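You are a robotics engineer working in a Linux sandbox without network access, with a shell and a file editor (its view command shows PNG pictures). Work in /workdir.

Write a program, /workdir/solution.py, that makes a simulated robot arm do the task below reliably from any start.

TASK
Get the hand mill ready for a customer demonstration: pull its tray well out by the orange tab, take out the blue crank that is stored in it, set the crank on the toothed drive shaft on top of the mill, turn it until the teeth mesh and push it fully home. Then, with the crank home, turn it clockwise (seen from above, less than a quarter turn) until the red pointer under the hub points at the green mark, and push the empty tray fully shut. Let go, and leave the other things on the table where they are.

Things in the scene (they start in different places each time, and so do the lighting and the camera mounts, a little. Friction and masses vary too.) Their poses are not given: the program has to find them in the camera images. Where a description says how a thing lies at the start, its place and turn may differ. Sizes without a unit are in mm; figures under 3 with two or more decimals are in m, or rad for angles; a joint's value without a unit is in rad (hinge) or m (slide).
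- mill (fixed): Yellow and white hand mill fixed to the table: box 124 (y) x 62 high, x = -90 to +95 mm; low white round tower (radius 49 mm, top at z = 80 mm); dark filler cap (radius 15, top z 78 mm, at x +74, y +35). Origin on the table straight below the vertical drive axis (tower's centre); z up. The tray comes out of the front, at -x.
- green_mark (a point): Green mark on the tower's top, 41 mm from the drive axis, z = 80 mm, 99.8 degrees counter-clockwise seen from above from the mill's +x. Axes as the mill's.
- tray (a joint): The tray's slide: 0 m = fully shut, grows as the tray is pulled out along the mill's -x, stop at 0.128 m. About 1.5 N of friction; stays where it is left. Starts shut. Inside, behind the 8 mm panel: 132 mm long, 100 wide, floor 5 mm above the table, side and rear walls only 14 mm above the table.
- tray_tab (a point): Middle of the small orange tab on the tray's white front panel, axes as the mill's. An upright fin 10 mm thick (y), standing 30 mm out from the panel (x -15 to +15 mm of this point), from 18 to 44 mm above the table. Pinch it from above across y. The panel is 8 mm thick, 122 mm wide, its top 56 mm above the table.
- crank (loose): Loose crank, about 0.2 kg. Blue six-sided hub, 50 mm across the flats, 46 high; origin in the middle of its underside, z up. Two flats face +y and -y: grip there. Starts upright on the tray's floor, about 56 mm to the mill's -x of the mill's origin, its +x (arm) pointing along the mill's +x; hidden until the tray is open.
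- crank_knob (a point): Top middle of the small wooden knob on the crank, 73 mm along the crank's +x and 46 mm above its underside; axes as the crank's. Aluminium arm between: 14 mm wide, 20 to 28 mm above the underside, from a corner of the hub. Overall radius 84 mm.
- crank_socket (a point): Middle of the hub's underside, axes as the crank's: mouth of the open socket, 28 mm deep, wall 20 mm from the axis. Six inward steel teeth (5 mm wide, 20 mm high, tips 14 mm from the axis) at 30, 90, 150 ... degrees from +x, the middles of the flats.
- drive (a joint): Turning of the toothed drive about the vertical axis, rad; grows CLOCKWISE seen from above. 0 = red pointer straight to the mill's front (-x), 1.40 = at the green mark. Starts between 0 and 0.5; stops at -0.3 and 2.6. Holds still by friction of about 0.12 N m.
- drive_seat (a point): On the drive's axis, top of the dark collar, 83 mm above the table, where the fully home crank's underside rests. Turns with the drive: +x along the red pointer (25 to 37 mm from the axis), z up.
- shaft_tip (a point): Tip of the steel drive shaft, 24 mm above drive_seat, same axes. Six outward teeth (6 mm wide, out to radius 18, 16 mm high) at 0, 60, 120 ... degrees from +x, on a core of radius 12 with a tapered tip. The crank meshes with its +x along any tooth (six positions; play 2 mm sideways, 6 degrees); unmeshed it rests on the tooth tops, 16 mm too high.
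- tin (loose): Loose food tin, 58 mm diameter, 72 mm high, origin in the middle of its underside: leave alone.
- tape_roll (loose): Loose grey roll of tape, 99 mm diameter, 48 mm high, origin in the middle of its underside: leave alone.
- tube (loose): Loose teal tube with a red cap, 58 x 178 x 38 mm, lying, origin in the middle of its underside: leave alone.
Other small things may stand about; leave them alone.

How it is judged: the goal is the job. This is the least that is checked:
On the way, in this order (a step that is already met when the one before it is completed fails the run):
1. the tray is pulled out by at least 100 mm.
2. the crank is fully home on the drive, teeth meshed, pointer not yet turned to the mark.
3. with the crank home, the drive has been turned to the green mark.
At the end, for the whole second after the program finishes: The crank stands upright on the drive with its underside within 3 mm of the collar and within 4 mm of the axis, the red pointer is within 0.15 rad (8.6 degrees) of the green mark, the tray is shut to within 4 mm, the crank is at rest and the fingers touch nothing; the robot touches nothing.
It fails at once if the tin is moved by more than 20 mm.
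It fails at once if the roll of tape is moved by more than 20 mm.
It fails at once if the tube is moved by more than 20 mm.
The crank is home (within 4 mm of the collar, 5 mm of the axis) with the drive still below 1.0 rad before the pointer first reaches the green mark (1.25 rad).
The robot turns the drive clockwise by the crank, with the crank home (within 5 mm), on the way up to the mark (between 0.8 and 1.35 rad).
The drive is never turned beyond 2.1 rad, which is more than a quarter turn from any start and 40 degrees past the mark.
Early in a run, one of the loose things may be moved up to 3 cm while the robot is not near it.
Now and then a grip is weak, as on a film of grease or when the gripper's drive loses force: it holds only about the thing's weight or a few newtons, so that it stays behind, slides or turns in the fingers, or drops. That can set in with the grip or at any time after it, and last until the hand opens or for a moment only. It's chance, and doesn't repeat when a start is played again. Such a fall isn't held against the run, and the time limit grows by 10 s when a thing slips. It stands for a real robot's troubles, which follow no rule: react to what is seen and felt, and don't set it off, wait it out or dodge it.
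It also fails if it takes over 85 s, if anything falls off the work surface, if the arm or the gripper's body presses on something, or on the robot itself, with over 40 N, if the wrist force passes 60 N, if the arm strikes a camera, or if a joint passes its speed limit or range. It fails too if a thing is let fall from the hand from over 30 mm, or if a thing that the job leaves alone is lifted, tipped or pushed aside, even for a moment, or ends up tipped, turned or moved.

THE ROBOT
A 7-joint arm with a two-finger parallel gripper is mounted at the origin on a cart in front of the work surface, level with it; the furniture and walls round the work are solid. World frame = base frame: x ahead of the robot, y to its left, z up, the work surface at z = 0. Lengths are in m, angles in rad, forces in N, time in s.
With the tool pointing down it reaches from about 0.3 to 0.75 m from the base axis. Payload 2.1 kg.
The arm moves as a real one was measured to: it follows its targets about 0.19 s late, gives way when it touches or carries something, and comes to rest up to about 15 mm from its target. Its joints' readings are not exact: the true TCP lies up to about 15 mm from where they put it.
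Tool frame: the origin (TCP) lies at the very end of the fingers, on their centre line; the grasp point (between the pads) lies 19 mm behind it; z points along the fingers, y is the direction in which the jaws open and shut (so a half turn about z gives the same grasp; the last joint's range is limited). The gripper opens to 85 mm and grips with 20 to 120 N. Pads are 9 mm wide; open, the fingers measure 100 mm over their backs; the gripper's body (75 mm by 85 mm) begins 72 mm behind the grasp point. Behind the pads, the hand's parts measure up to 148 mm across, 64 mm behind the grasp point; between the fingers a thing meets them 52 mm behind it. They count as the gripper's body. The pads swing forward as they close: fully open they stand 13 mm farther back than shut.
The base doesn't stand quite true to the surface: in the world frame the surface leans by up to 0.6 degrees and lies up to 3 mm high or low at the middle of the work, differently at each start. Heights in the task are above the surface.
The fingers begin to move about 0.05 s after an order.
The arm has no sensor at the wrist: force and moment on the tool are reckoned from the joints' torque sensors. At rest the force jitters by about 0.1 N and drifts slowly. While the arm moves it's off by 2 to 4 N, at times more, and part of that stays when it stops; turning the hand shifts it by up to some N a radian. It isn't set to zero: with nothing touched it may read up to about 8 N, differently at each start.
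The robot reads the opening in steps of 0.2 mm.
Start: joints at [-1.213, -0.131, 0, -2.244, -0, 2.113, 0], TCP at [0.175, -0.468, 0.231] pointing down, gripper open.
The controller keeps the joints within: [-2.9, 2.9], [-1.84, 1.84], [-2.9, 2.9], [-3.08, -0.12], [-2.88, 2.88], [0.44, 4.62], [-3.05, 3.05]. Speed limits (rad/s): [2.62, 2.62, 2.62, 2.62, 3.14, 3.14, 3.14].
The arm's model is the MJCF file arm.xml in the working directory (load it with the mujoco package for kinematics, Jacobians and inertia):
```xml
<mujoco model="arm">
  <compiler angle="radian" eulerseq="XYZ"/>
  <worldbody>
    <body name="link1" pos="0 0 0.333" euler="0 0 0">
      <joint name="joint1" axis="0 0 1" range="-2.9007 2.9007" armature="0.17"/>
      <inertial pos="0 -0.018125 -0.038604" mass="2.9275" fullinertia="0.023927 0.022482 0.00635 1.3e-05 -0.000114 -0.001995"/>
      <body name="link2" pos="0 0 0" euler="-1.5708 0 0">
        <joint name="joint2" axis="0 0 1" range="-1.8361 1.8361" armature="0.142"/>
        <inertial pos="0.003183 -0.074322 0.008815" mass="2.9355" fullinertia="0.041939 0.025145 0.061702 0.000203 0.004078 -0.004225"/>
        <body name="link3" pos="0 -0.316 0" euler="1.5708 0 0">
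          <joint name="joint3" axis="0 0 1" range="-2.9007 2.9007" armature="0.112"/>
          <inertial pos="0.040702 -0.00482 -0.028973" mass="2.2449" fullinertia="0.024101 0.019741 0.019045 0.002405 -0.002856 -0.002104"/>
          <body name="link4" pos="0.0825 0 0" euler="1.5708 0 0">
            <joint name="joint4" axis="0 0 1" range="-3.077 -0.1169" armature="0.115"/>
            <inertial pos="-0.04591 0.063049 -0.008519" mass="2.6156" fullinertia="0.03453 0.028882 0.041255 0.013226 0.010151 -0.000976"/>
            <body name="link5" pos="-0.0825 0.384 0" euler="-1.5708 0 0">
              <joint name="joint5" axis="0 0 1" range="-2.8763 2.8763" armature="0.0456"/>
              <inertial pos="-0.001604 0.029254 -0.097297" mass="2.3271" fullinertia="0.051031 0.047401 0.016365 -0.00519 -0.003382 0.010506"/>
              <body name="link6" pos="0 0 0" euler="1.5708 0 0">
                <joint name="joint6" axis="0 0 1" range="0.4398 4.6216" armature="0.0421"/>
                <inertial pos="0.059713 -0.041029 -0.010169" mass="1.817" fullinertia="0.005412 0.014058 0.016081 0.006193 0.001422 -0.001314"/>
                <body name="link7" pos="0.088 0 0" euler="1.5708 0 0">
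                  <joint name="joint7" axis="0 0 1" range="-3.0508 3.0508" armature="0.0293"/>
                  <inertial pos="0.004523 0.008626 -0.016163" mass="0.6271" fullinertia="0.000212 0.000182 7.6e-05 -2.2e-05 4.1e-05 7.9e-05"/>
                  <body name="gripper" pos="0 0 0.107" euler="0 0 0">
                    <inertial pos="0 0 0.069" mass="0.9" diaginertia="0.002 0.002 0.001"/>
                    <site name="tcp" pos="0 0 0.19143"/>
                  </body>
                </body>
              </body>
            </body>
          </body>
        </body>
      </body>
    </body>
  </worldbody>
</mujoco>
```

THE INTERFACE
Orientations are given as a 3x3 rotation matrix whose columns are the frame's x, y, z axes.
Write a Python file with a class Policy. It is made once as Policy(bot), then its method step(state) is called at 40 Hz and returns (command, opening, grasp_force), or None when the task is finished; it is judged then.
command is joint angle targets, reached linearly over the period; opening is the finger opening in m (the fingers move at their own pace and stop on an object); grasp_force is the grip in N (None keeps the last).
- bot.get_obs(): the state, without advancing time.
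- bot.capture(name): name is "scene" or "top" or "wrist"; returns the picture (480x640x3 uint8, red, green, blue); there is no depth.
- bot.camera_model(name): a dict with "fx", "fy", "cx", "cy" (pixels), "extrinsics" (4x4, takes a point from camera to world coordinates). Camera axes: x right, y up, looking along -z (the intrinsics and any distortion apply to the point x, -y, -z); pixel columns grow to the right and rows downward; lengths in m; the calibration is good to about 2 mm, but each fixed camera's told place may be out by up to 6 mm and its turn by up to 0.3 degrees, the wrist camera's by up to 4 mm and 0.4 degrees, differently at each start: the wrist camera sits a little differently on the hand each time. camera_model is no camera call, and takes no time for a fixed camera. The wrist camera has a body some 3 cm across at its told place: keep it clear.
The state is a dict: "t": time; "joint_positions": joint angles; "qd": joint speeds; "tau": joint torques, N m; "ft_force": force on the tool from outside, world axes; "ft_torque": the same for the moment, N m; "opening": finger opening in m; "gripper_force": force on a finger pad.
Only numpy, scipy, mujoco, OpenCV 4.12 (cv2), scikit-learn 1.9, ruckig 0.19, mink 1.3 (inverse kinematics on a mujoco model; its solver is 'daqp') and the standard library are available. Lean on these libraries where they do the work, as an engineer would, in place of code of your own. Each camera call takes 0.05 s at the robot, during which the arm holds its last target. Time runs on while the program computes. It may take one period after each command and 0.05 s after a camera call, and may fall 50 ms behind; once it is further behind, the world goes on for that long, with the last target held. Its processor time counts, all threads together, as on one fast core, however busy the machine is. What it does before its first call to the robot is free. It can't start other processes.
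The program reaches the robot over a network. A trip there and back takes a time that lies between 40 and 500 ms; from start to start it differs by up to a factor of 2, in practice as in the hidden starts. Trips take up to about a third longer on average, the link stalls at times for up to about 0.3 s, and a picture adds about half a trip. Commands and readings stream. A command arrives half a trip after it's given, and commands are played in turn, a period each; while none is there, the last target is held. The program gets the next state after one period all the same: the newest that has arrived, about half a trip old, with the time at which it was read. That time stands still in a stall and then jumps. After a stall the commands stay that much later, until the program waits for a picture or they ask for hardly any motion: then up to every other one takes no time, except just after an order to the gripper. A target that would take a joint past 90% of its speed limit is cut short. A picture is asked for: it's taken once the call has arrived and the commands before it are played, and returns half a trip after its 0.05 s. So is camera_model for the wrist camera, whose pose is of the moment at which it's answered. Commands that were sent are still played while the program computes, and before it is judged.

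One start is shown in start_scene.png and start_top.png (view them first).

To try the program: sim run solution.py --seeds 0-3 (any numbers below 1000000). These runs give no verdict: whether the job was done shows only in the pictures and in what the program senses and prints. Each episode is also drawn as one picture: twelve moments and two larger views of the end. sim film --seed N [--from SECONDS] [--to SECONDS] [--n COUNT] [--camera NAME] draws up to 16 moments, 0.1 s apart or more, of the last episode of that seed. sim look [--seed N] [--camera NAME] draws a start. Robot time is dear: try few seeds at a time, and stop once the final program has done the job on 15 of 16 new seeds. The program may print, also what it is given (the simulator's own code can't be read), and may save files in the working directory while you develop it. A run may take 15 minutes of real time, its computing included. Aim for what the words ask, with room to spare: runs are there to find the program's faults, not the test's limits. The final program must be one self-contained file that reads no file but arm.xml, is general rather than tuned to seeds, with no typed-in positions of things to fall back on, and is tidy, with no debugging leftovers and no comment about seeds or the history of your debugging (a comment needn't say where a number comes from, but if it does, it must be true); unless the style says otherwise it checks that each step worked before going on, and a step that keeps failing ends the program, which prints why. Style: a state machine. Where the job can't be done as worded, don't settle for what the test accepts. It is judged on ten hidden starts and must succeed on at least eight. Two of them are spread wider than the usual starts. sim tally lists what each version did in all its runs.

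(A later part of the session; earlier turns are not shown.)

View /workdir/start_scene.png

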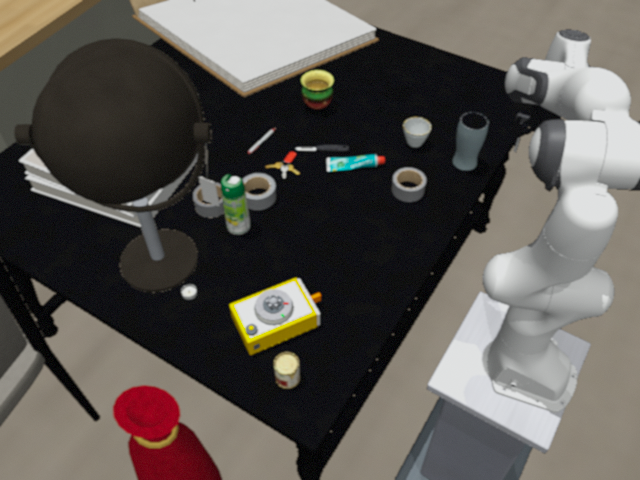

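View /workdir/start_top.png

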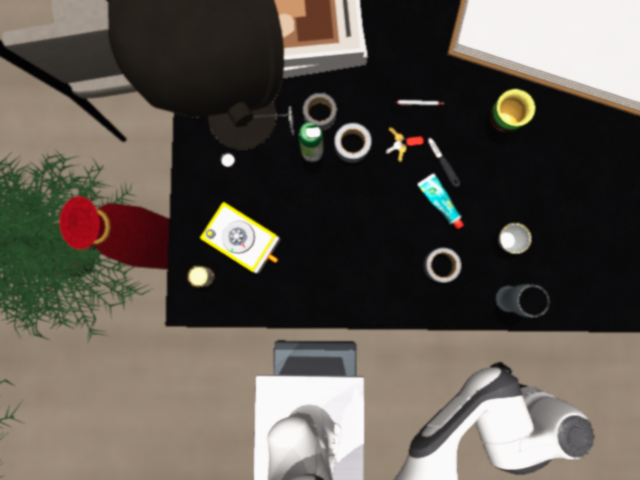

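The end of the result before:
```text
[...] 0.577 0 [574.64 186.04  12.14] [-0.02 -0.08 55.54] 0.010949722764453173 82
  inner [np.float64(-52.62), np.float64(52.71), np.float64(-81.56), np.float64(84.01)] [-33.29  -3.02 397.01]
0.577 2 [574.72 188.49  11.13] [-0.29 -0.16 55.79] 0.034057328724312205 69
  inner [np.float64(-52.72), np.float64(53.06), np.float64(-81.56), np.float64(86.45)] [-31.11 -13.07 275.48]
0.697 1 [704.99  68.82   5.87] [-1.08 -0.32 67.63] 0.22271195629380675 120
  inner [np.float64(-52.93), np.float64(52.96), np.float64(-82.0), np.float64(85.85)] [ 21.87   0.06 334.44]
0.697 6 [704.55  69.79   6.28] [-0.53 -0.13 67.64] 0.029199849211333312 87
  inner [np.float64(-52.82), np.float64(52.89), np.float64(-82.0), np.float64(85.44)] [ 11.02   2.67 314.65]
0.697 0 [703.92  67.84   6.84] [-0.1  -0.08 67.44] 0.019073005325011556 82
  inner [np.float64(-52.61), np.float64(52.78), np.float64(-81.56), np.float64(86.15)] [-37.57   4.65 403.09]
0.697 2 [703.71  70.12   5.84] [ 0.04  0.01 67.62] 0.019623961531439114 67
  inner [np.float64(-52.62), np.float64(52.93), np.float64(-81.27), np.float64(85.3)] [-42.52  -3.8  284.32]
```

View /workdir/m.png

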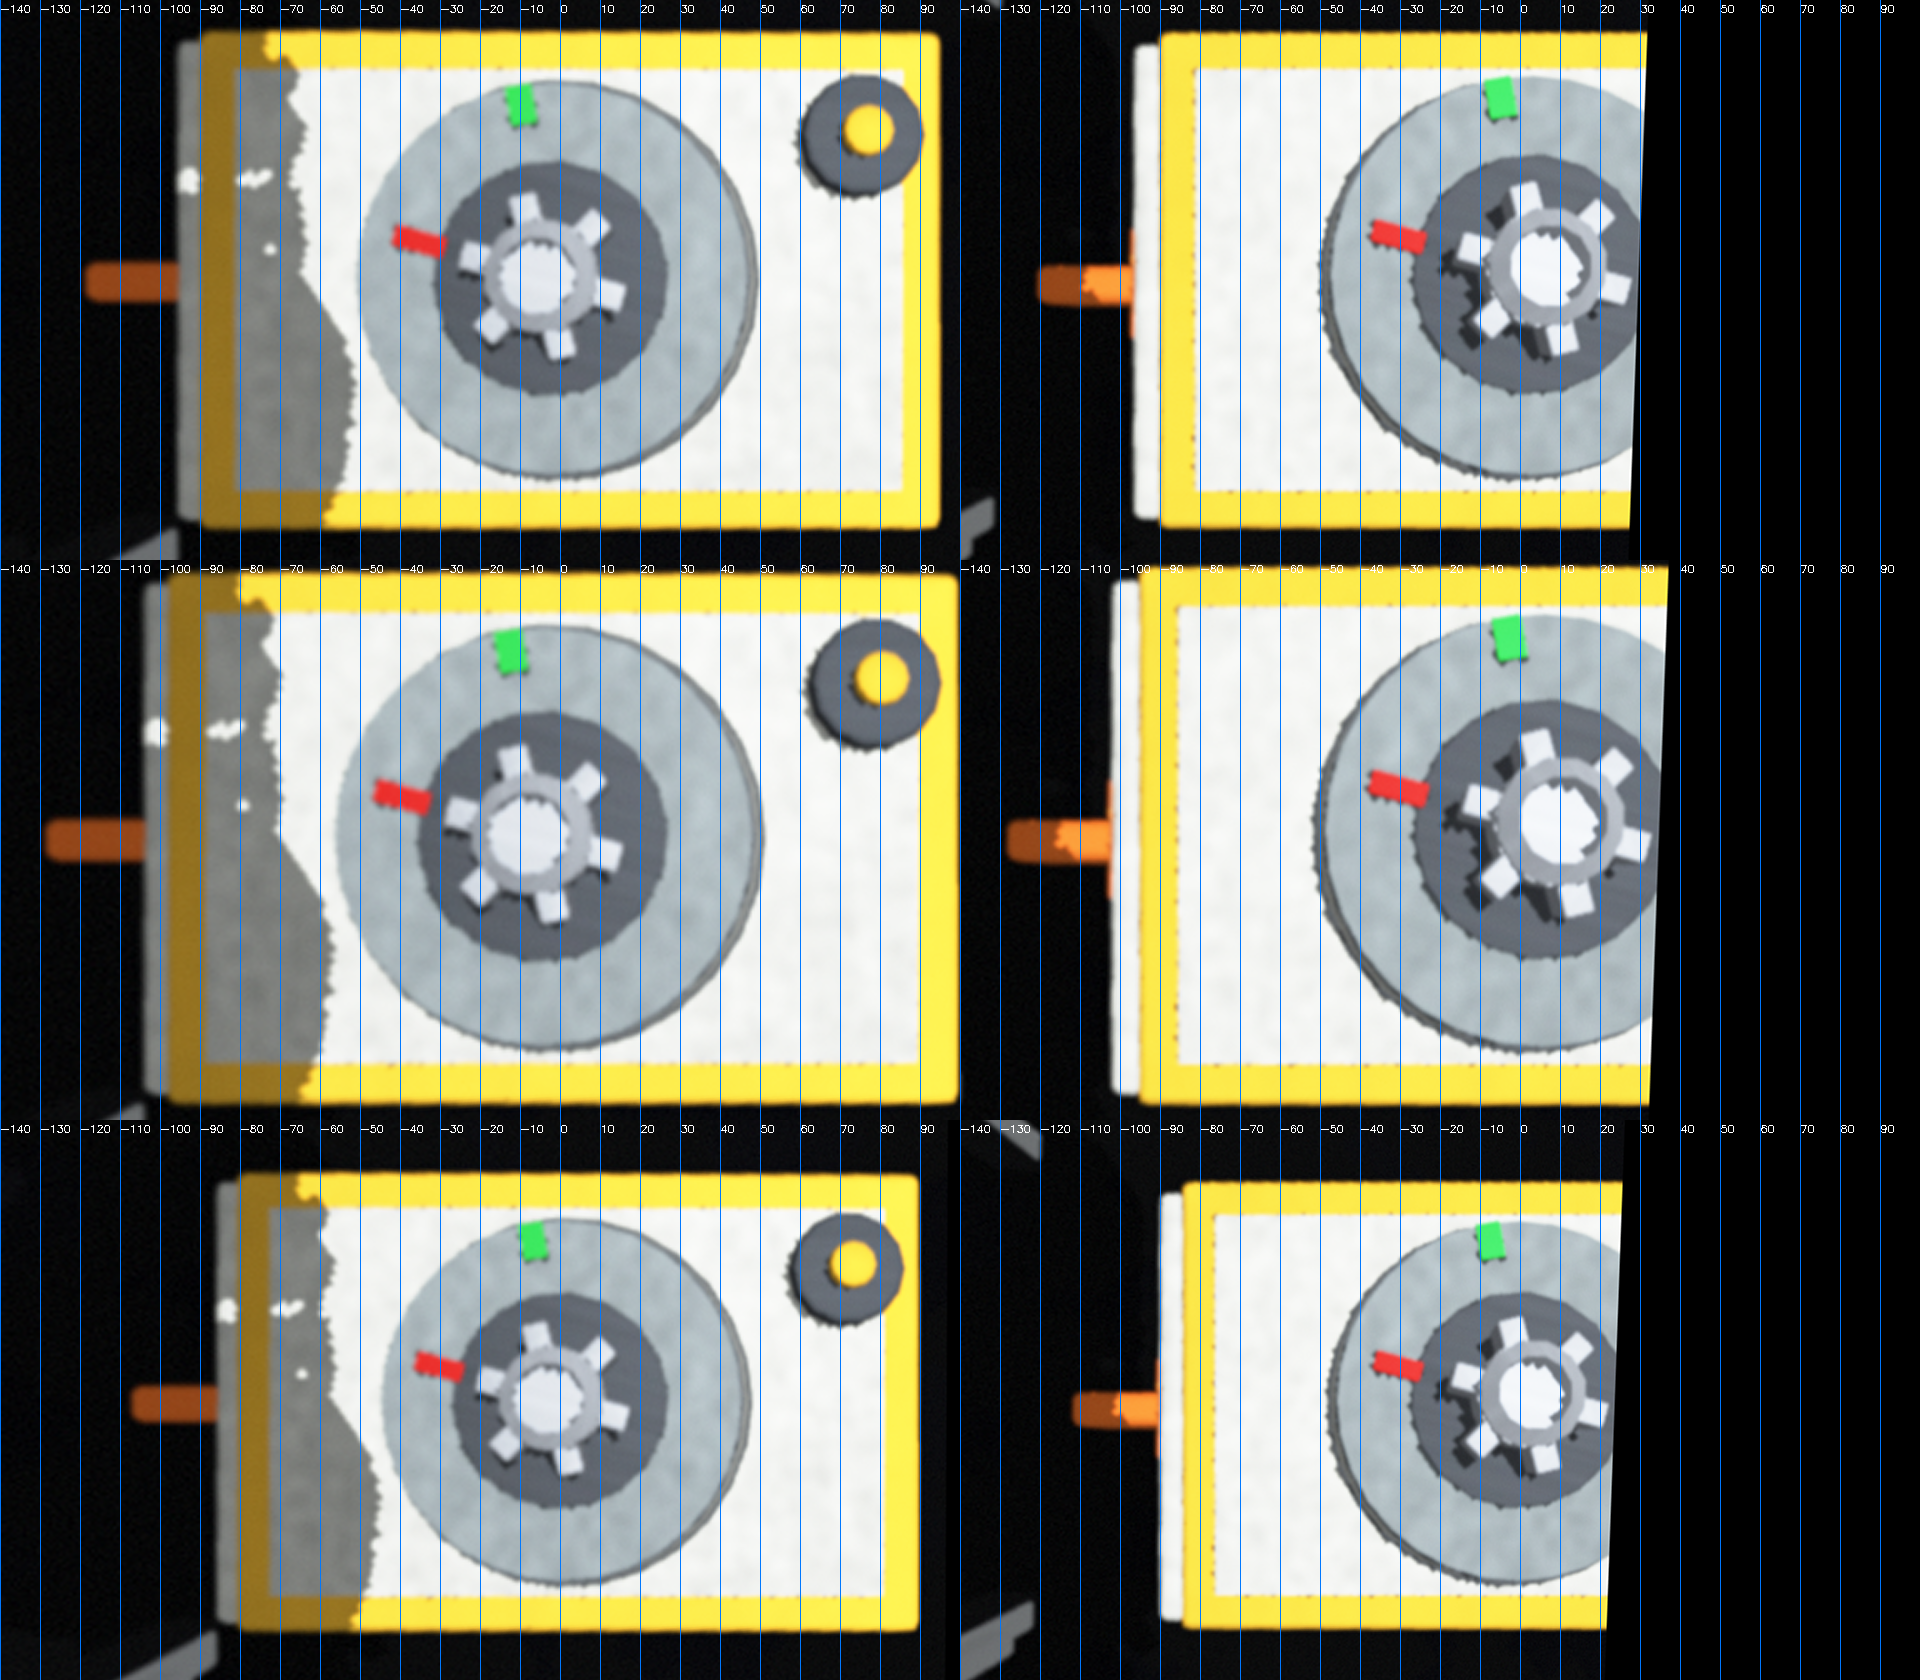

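```bash
cd /workdir; cat > dev/core.py <<'E'
"""Hand mill demonstration: open the tray, fit the crank, turn it to the mark, shut the tray."""
import cv2
import mink
import mujoco
import numpy as np
import ruckig
from scipy.optimize import least_squares
from scipy.spatial.transform import Rotation

cv2.setNumThreads(1)
DT = 0.025


def pose(x=0.0, y=0.0, z=0.0, yaw=0.0):
    T = np.eye(4)
    T[:3, :3] = Rotation.from_euler("z", yaw).as_matrix()
    T[:3, 3] = x, y, z
    return T

def nudge(v):
    T = np.eye(4)
    T[:3, :3] = Rotation.from_rotvec(v[3:]).as_matrix()
    T[:3, 3] = v[:3]
    return T

inv = np.linalg.inv
def apply(T, points): return points @ T[:3, :3].T + T[:3, 3]
def yaw_of(T): return np.arctan2(T[1, 0], T[0, 0])
def tilt_of(T): return np.arccos(np.clip(T[2, 2], -1, 1))
def wrap(a): return (a + np.pi) % (2 * np.pi) - np.pi
DOWN = np.diag([-1.0, 1.0, -1.0, 1.0])
def hand(x, y, z): return pose(x, y, z) @ DOWN

class View:
    def __init__(self, image, model, camera):
        self.image = image
        self.camera = camera
        self.focal = np.array([model["fx"], -model["fy"]])
        self.centre = np.array([model["cx"], model["cy"]])
        self.hsv = cv2.cvtColor(image, cv2.COLOR_RGB2HSV)
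    def project(self, frame, points):
        p = apply(inv(self.camera) @ frame, points)
        return self.centre + self.focal * p[..., :2] / -p[..., 2:]
    def on_plane(self, frame, mask, z):
        T = inv(frame) @ self.camera
        uv = (np.argwhere(mask)[:, ::-1] - self.centre) / self.focal
        rays = np.c_[uv, -np.ones(len(uv))] @ T[:3, :3].T
        return (T[:3, 3] + rays * (z - T[2, 3]) / rays[:, 2:])[:, :2]

def rough_mill(view):
    y=cv2.inRange(view.hsv,(19,110,90),(35,255,255)); o=cv2.inRange(view.hsv,(6,170,90),(17,255,255))
    n,L=cv2.connectedComponents(cv2.dilate(y,np.ones((5,5))))
    best=None
    for i in range(1,n):
        m=(L==i)&(y>0)
        if m.sum()<80: continue
        P=view.on_plane(np.eye(4),m,.062)
        c,(w,l),a=cv2.minAreaRect(P.astype(np.float32)*1000); a=np.radians(a)
        if w<l: w,l,a=l,w,a+np.pi/2
        e=abs(w-185)+abs(l-124)
        if best is None or e<best[0]: best=(e,np.array(c)/1000,a,w,l)
    e,c,a,w,l=best
    P=view.on_plane(np.eye(4),o,.044)-c
    ax=np.array([np.cos(a),np.sin(a)])
    if (np.linalg.norm(P-.115*ax,axis=1)<.02).sum()>(np.linalg.norm(P+.115*ax,axis=1)<.02).sum(): a+=np.pi
    return pose(*c,0,a)@pose(-.0025)

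def outline(corners, z, step):
    P=[];N=[]
    corners=np.array(corners)
    for a,b in zip(corners,np.roll(corners,-1,0)):
        L=np.linalg.norm(b-a);t=(b-a)/L
        for s in np.linspace(.1,.9,int(L/step)): P.append([*(a+(b-a)*s),z]);N.append([t[1],-t[0],0])
    return np.array(P),np.array(N)
def rect(x0,x1,y): return [(x0,-y),(x1,-y),(x1,y),(x0,y)]
def fit_mill(view,T):
    x=(view.image/np.float32(255))**2;F=cv2.GaussianBlur(np.minimum(x[...,0],x[...,1])-x[...,2],(0,0),.8)
    P,N=outline(rect(-.09,.095,.062),.062,.005);P2,N2=outline(rect(-.082,.0865,.0533),.062,.005)
    P=np.r_[P,P2];N=np.r_[N,-N2];v=np.zeros(6)
    for r in (20,10,5,3):
        C=T@nudge(v);a=view.project(C,P);n=view.project(C,P+N*.001)-a;n/=np.linalg.norm(n,axis=1)[:,None]
        s=np.arange(-r-1,r+1.1,.25);uv=(a[:,None]+s[None,:,None]*n[:,None]).astype(np.float32)
        f=cv2.remap(F,uv,None,cv2.INTER_CUBIC,borderMode=cv2.BORDER_REPLICATE);g=f[:,:-8]-f[:,8:];e=a+n*s[4:-4][g.argmax(1)][:,None];ok=(g.max(1)>.04)&(a[:,1]>2)
        v=least_squares(lambda v:np.r_[((view.project(T@nudge(v),P)-e)*n).sum(1)[ok],v*[20,20,20,60,60,20]],v,loss='soft_l1',f_scale=r/8,x_scale=.01,max_nfev=8).x
    return T@nudge(v)

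class Arm:
    JOINT_STIFFNESS = np.diag([40.0, 30, 50, 25, 35, 25, 10])
    FLANGE_STIFFNESS = np.diag([400.0, 400, 400, 15, 15, 15])
    FRICTION = np.array([0.62, 1.0, 0.55, 0.93, 1.15, 0.61, 0.39])
    BIAS = np.array([0.05, -0.85, 0.26, 0.51, 0.13, 0.26, 0.04])

    def __init__(self, bot):
        self.bot = bot
        self.model = mujoco.MjModel.from_xml_path("arm.xml")
        self.sensed = mink.Configuration(self.model)
        self.plan = mink.Configuration(self.model)
        self.tcp_task = mink.FrameTask("tcp", "site", 1.0, 1.0)
        self.elbow_task = mink.PostureTask(self.model, cost=[0, 0, 0.03, 0, 0, 0, 0])
        self.elbow_task.set_target(np.zeros(7))
        self.limits = [mink.ConfigurationLimit(self.model, min_distance_from_limits=0.05)]
        self.state = bot.get_obs()
        self.plan.update(self.state["joint_positions"])
        self.target = self.tcp()
        self.trim = np.zeros(7)
        self.last = self.plan.q.copy()
        self.sliding = np.zeros(7)
        self.load = 0.0
        self.opening, self.force = 0.085, 40.0

    def tcp(self):
        self.sensed.update(self.state["joint_positions"])
        return self.sensed.get_transform_frame_to_world("tcp", "site").as_matrix()

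    def command(self):
        self.tcp_task.set_target(mink.SE3.from_matrix(self.target))
        for _ in range(2):
            v = mink.solve_ik(self.plan, [self.tcp_task, self.elbow_task], 1.0, "daqp", damping=1e-6, limits=self.limits)
            self.plan.integrate_inplace(v, 1.0)
        q = self.plan.q + self.trim
        self.sliding = np.clip(self.sliding + np.clip((q - self.last) / 0.001, -0.5, 0.5), -1, 1)
        self.last = q
        J = self.plan.get_frame_jacobian("gripper", "body")
        K = self.JOINT_STIFFNESS + J.T @ self.FLANGE_STIFFNESS @ J
        torque = self.BIAS + self.FRICTION * self.sliding - J[2] * self.load
        return np.clip(q + np.linalg.solve(K, torque), *(self.model.jnt_range.T + [[.01], [-.01]])), self.opening, self.force

    def hold(self, seconds):
        for _ in range(round(seconds / DT)):
            yield

    def move(self, goal, speed=0.25, spin=1.2):
        start = self.target
        shift = goal[:3, 3] - start[:3, 3]
        turn = Rotation.from_matrix(goal[:3, :3] @ start[:3, :3].T).as_rotvec()
        rate = 1 / max(np.linalg.norm(shift) / speed, np.linalg.norm(turn) / spin, 0.1)
        request, profile = ruckig.InputParameter(1), ruckig.Trajectory(1)
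        request.target_position = [1.0]
        request.max_velocity, request.max_acceleration, request.max_jerk = [rate], [2.5 * rate], [12 * rate]
        ruckig.Ruckig(1).calculate(request, profile)
        for t in np.arange(DT, profile.duration + DT, DT):
            s = profile.at_time(min(t, profile.duration))[0][0]
            self.target = nudge(np.r_[start[:3, 3] + s * shift, s * turn])
            self.target[:3, :3] = self.target[:3, :3] @ start[:3, :3]
            yield

    def rest(self):
        yield from self.hold(0.35)
        self.bot.camera_model("wrist")
        self.state = self.bot.get_obs()
        for _ in range(20):
            if np.abs(self.state["qd"]).max() < 0.015:
                break
            yield

    def settle(self, n=2):
        for i in range(n+1):
            yield from self.rest()
            E=inv(self.target)@self.tcp(); e=self.plan.q-self.state["joint_positions"]
            print('settle',i,round(self.state['t'],2),E[:3,3]*1e3,np.degrees(Rotation.from_matrix(E[:3,:3]).as_rotvec()),e*1e3)
            if i==n or (np.linalg.norm(E[:3,3])<.0008 and np.abs(e).max()<.004): break
            for _ in range(5):
                self.trim+=e/5
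                yield
E
cat dev/core.py - > dev/p3.py <<'E'
import pickle
np.set_printoptions(precision=2,suppress=True,linewidth=170)
class Policy:
    def __init__(s,bot):
        s.bot=bot;s.arm=Arm(bot);s.wm=bot.camera_model('wrist');s.mount=inv(s.arm.tcp())@s.wm['extrinsics'];s.g=s.run();s.log=[];s.pics=[]
    def look(s,name):
        im=s.bot.capture('wrist');s.arm.state=s.bot.get_obs();v=View(im,s.wm,s.arm.tcp()@s.mount);s.pics.append((name,im,s.wm,v.camera,s.M,s.arm.tcp(),s.arm.state));st=s.arm.state
        print(name,st['t'],(inv(s.M)@s.arm.tcp())[:3,3]*1e3,st['opening'],st['gripper_force'],st['ft_force']);return v
    def go(s,T,sp=.25,n=1):
        s.arm.trim*=0
        yield from s.arm.move(s.M@T,sp);yield from s.arm.settle(n)
    def run(s):
        a=s.arm;k=s.bot.camera_model('top');s.M=rough_mill(View(s.bot.capture('top'),k,k['extrinsics']))
        yield from s.go(hand(-.06,0,.2),.4,0);v=s.look('survey');s.M=fit_mill(v,rough_mill(v));print(s.M)
        a.opening=.045
        yield from s.go(hand(-.116,0,.08),n=2);s.look('overtab')
        yield from s.go(hand(-.116,0,.025),.08);s.look('tab')
        a.opening=0;yield from a.hold(.7);s.look('tabgrip')
        yield from s.go(hand(-.116-.133,0,.025),.1,0);s.look('pulled')
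        a.opening=.045;yield from a.hold(.5)
        yield from s.go(hand(-.249,0,.09),.15,0);s.look('up');a.opening=.085
        yield from s.go(hand(-.16,0,.13),n=0);s.look('crank')
        yield from s.go(hand(-.184,0,.08),n=2);s.look('overcrank')
        yield from s.go(hand(-.184,0,.024),.08);s.look('atcrank')
        a.opening=0;a.force=80;yield from a.hold(.7);s.look('grip');a.load=2
        yield from s.go(hand(-.184,0,.14),.12);s.look('lift')
        yield from s.go(hand(0,0,.14),.2);s.look('over')
        yield from s.go(pose(yaw=.8)@hand(0,0,.14),.2);s.look('over2')
        pickle.dump((s.log,s.pics),open('data/p3.pkl','wb'))
    def step(s,st):
        s.arm.state=st
        try: next(s.g)
        except StopIteration: return None
        c=s.arm.command();s.log.append((st,c,s.arm.plan.q.copy(),s.arm.target.copy()));return c
E
sim run dev/p3.py --seeds 1
python - <<'E'
import pickle,numpy as np,cv2
log,pics=pickle.load(open('data/p3.pkl','rb'))
I=[p[1][...,::-1] for p in pics][1:]+[np.zeros((480,640,3),np.uint8)]
cv2.imwrite('m.png',np.vstack([np.hstack(I[i:i+3]) for i in (0,3,6,9)]))
E
```

View /workdir/m.png

```bash
cd /workdir; mkdir -p data/tops; for s in $(seq 100 129); do f=$(sim look --seed $s --camera top | awk '{print $2}'); mv $f data/tops/$s.png; done; python - <<'E'
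import sys,pickle,glob;sys.path.insert(0,'dev')
from core import *
k=pickle.load(open('data/p0.pkl','rb'))['top'][0]
R=[];I=[]
for f in sorted(glob.glob('data/tops/*')):
    im=cv2.imread(f);M=rough_mill(View(im[...,::-1].copy(),k,k['extrinsics']));R.append([M[0,3],M[1,3],np.degrees(yaw_of(M)),np.arctan2(M[1,3],M[0,3])-yaw_of(M)+np.pi]);I.append(im[100:340,150:470])
np.set_printoptions(precision=3,suppress=True);R=np.array(R);print(R,R.min(0),R.max(0))
cv2.imwrite('m2.png',np.vstack([np.hstack(I[i:i+6]) for i in range(0,30,6)]))
E
```

View /workdir/m2.png

```text
seed 1: ran (32.06 s)
  peaks (forces smoothed over 0.04 s; joint_speed as a share of its limit): {'wrist_N': 7.94, 'joint_speed': 0.36}
  printed:
    settle 0 2.93 [-1.48 -0.77  0.99] [-0.   -0.01 -0.03] [ 0.8  -3.   -3.63 -1.04 -0.02 -1.87 -2.32]
    survey 3.1583 [-58.63  -0.91 199.37] 0.08505 0.0 [-1.43 -0.76 -1.54]
    [[-0.14 -0.99 -0.    0.54]
     [ 0.99 -0.14  0.02  0.06]
     [-0.02 -0.    1.    0.  ]
     [ 0.    0.    0.    1.  ]]
    settle 0 4.83 [0.32 0.7  1.64] [ 0.17 -0.05  0.06] [ 4.32 -0.07 -2.84  5.88 -1.16 -8.64  1.24]
    settle 1 5.42 [-0.62 -1.71 -2.31] [-0.06 -0.01 -0.15] [-2.73 -0.07  0.85 -7.74 -0.55  8.74  1.22]
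    settle 2 6.03 [-0.61  0.4   0.31] [-0.08  0.    0.03] [-2.37 -0.08  1.36  0.51  0.03  0.79 -1.69]
    overtab 6.25 [-115.39    0.38   79.66] 0.044982 0.0 [-1.35 -1.43 -0.06]
    settle 0 8.04 [-1.06  1.33  0.21] [ 0.04 -0.05 -0.03] [-2.36  3.14  1.33  6.18 -2.38 -3.53  1.27]
    settle 1 8.65 [ 0.72 -1.9  -2.04] [0.07 0.05 0.01] [-1.16  0.58  1.35 -5.88 -0.1   5.12  0.2 ]
    tab 8.8667 [-116.73   -1.83   26.65] 0.044982 0.0 [-1.2  -1.75  0.47]
    tabgrip 9.8083 [-116.81   -3.29   26.84] 0.007938 41.76650941371918 [-0.97 -1.28  1.02]
    settle 0 12.25 [-3.04 -1.51 -0.14] [ 0.04 -0.11 -0.05] [-5.65 -0.03  0.62 -0.42 -3.69  0.57 -1.26]
    pulled 12.4583 [-245.97   -1.52   25.15] 0.007938 41.61642014980316 [ 0.62 -1.52 -1.95]
    settle 0 14.53 [ 0.8  -2.18 -3.24] [ 0.13  0.07 -0.  ] [-1.12  1.    0.63 -7.55 -0.18  5.96 -0.26]
    up 14.75 [-249.79   -2.15   93.21] 0.044982 0.0 [-0.04 -1.25 -1.16]
    settle 0 16.27 [-2.8  -0.87 -0.94] [-0.02 -0.05 -0.15] [-4.2   1.   -0.72 -1.4  -0.88  3.   -1.71]
    crank 16.5167 [-157.12   -0.61  130.71] 0.08505 0.0 [-1.71 -2.17 -0.76]
    settle 0 17.9 [ 0.78 -1.49  0.6 ] [0.19 0.   0.05] [ 1.52 -3.37 -0.73 -2.43 -1.14 -4.1   0.86]
    settle 1 18.49 [ 0.1   0.42 -0.46] [-0.1  -0.05 -0.02] [ 1.17  0.6  -0.74 -1.08 -0.09  3.63  0.88]
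    overcrank 18.7167 [-184.04    0.63   80.62] 0.08505 0.0 [-0.46 -1.42 -0.32]
    settle 0 20.53 [-1.82  0.89  0.18] [ 0.07 -0.07 -0.05] [-1.2   3.22 -0.75  6.39 -2.12 -3.96  0.69]
    settle 1 21.13 [ 0.62 -1.8  -2.07] [0.08 0.02 0.01] [ 0.62  0.72 -0.69 -5.52 -0.05  4.8  -0.08]
    atcrank 21.3583 [-184.63   -1.78   25.69] 0.08505 0.0 [-0.69 -2.62 -1.42]
    grip 22.2917 [-185.07   -2.57   26.54] 0.046872000000000004 85.25702077837195 [-1.45 -2.41  0.63]
    settle 0 24.38 [ 0.33 -1.01 -2.56] [ 0.14  0.09 -0.02] [ 0.3   2.72 -0.7  -2.84  0.98  2.78 -0.61]
    settle 1 25.01 [-0.53  0.74  1.65] [-0.07 -0.02 -0.01] [ 0.32 -0.91 -0.72  3.19  0.24 -2.85 -0.49]
    lift 25.2333 [-183.49    0.68  138.28] 0.046872000000000004 84.84871410531923 [ 0.35 -1.9  -2.45]
    settle 0 27.26 [-2.06 -0.64 -0.38] [ 0.   -0.04 -0.1 ] [-3.88 -1.06  0.35 -2.45 -1.08  1.36 -1.07]
    settle 1 27.87 [ 2.08 -0.07  0.16] [-0.01  0.02  0.25] [ 3.31 -0.57  0.36 -0.41  0.51 -0.07 -1.05]
    over 28.0917 [ -2.1   -0.07 139.91] 0.046872000000000004 84.83417041541543 [ 0.07 -1.88 -1.97]
    settle 0 29.87 [1.51 1.47 0.09] [-0.02  0.02  0.17] [ 3.35 -0.33  0.36 -0.27  0.52 -0.1   0.45]
    settle 1 30.48 [-0.98 -1.27 -0.1 ] [-0.    0.03 -0.29] [-3.48 -0.1   0.38 -0.26  0.52 -0.11  1.61]
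    over2 30.7 [  1.61  -0.19 140.14] 0.046872000000000004 84.86431007506326 [ 1.66  0.71 -2.52]
seed 1 drawn, picture: /workdir/pics/film_5_1.png
1 run
```

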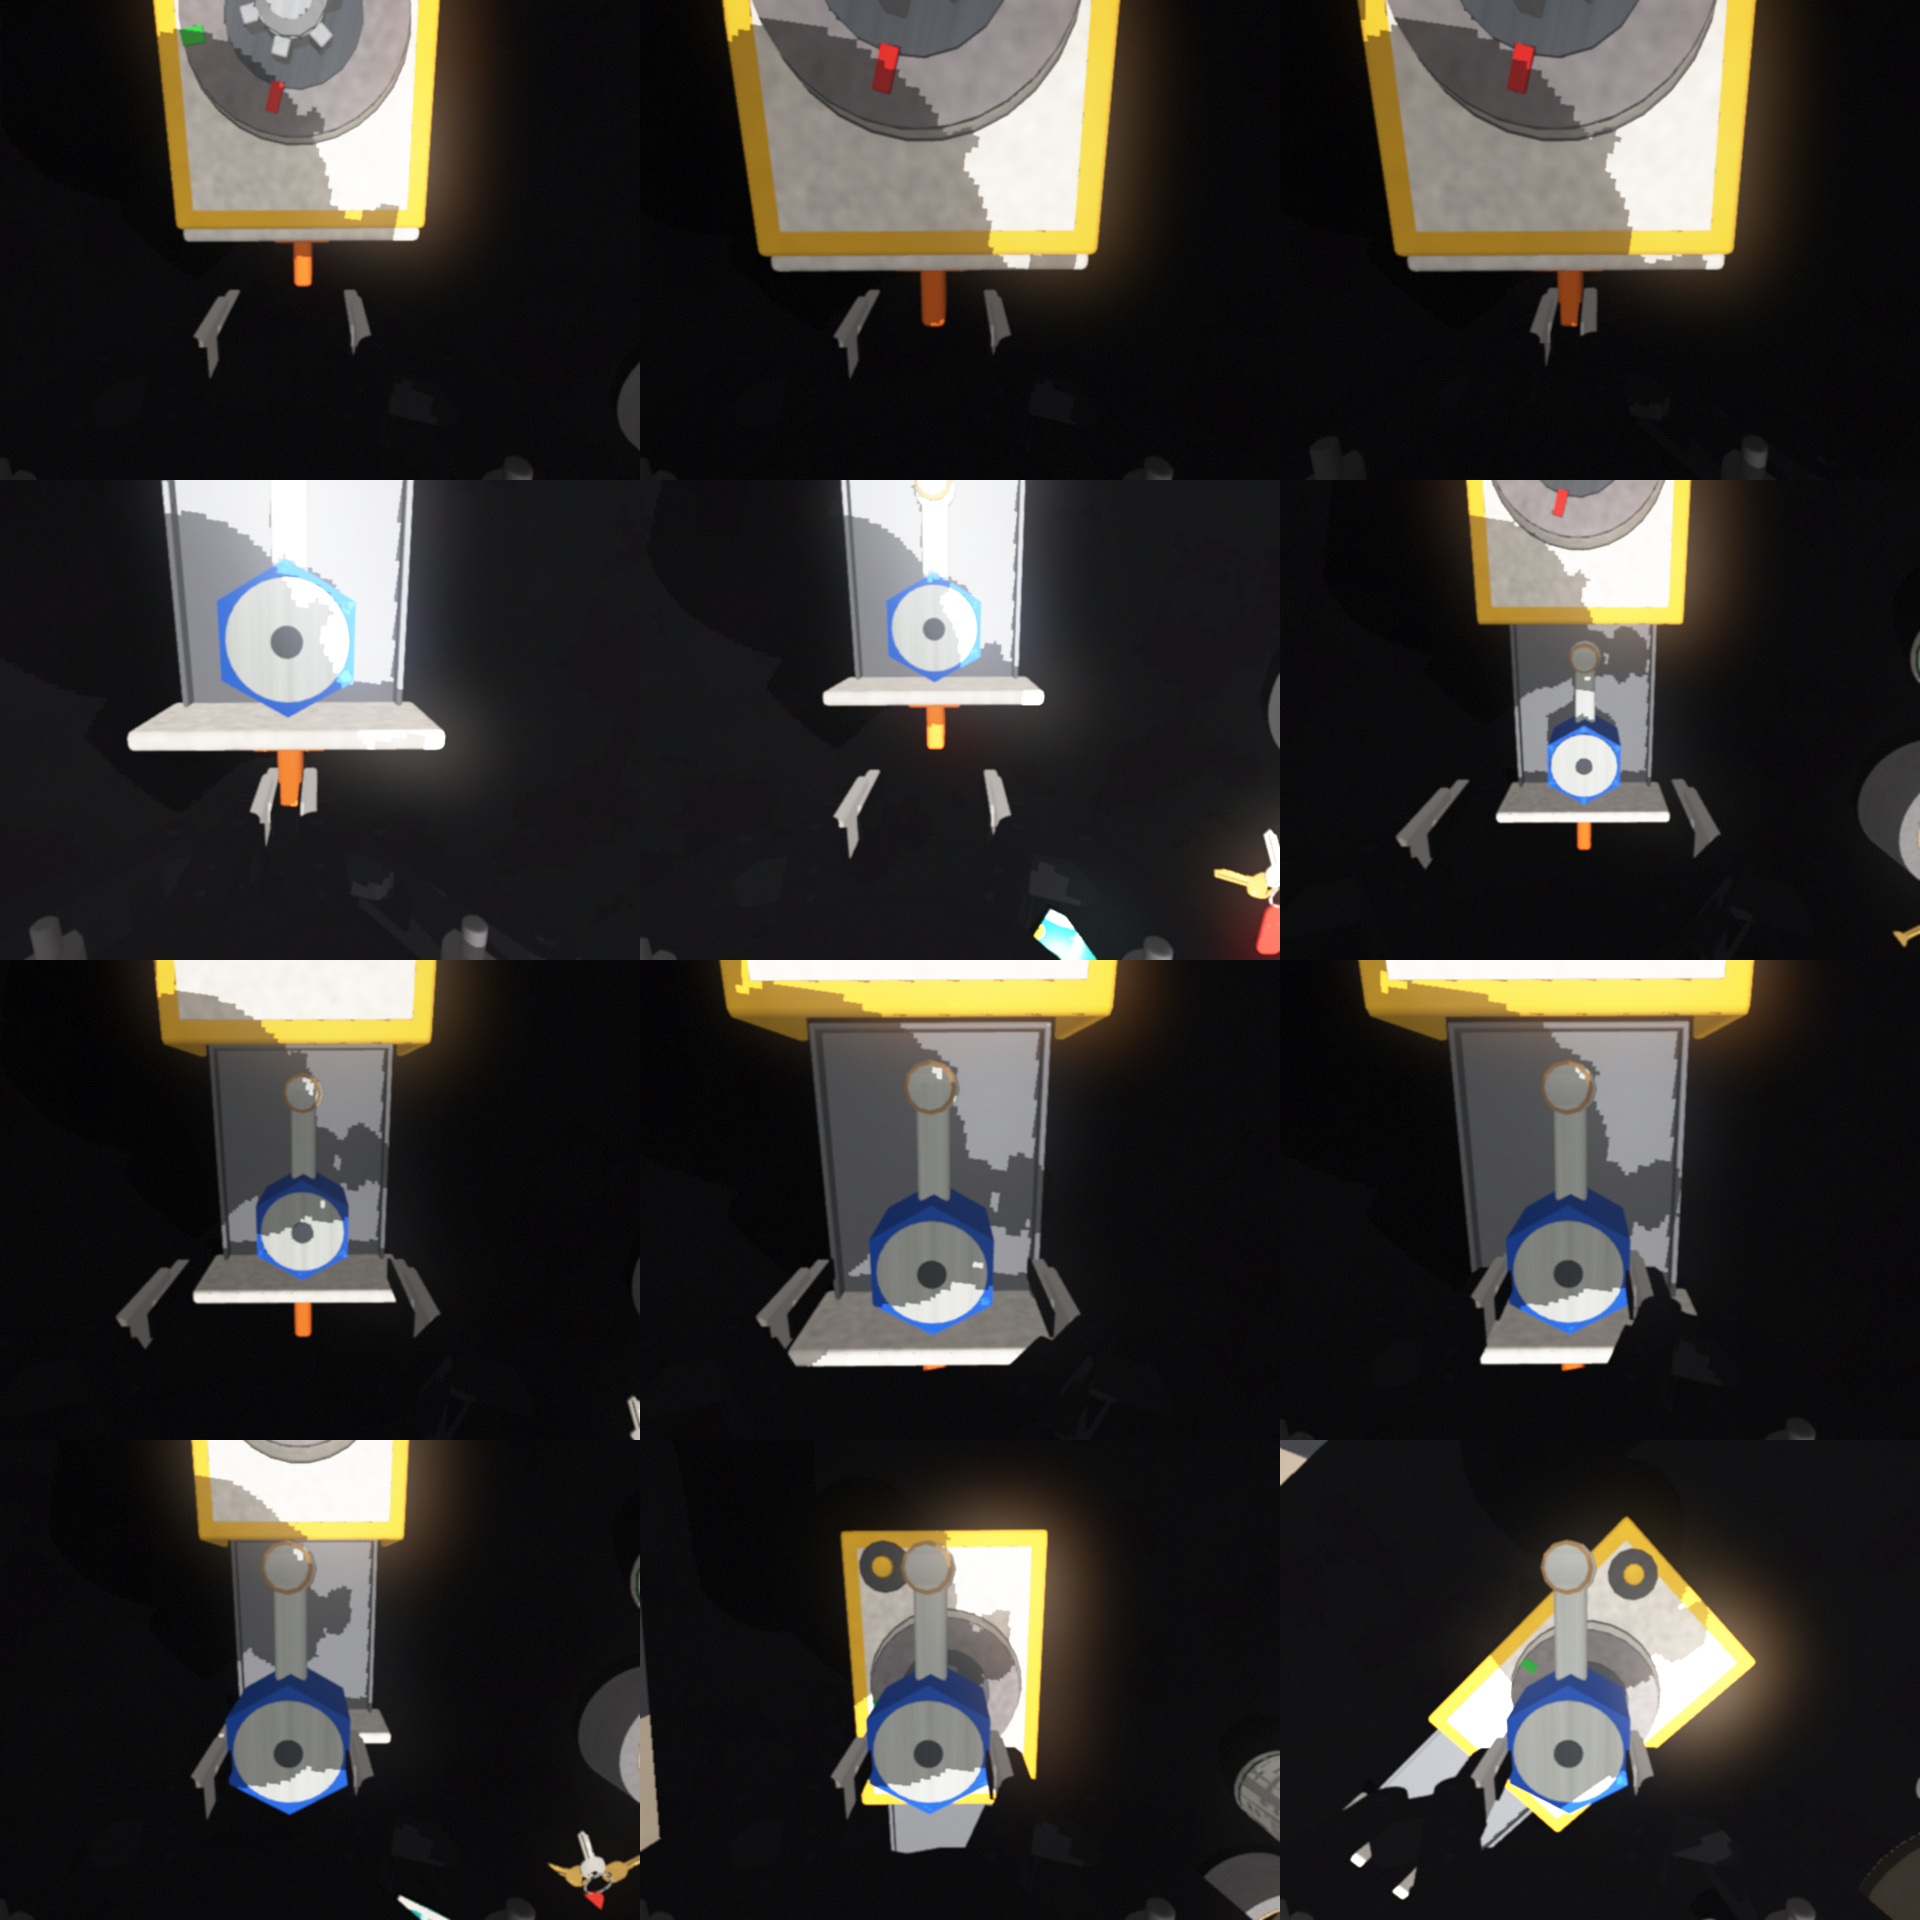

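```text
[[  0.598   0.118  56.088   2.358]
 [  0.694   0.143  80.21    1.945]
 [  0.643   0.127  69.916   2.116]
 [  0.534  -0.005  62.057   2.049]
 [  0.631   0.053  60.867   2.164]
 [  0.578   0.078  79.485   1.888]
 [  0.516  -0.037  74.569   1.769]
 [  0.55    0.122  89.344   1.8  ]
 [  0.692   0.149  69.274   2.144]
 [  0.679   0.05   68.763   2.014]
 [  0.588   0.15   75.974   2.066]
 [  0.662   0.163  86.22    1.878]
 [  0.49    0.026  56.184   2.214]
 [  0.519  -0.018  80.908   1.694]
 [  0.55   -0.     86.248   1.636]
 [  0.488   0.002  92.116   1.538]
 [  0.476   0.05   96.697   1.558]
 [  0.531   0.044  69.525   2.011]
 [  0.647   0.117  63.347   2.216]
 [  0.554   0.187  62.738   2.373]
 [  0.721   0.093  84.794   1.79 ]
 [  0.601   0.147  81.281   1.962]
 [  0.578   0.174  65.516   2.29 ]
 [  0.551  -0.048  61.801   1.975]
 [  0.548   0.101  90.124   1.75 ]
 [  0.613  -0.024  61.708   2.026]
 [  0.528   0.184 100.266   1.727]
 [  0.692   0.124  96.341   1.638]
 [  0.576   0.015  74.199   1.873]
 [  0.648  -0.02   93.804   1.474]] [ 0.476 -0.048 56.088  1.474] [  0.721   0.187 100.266   2.373]
```

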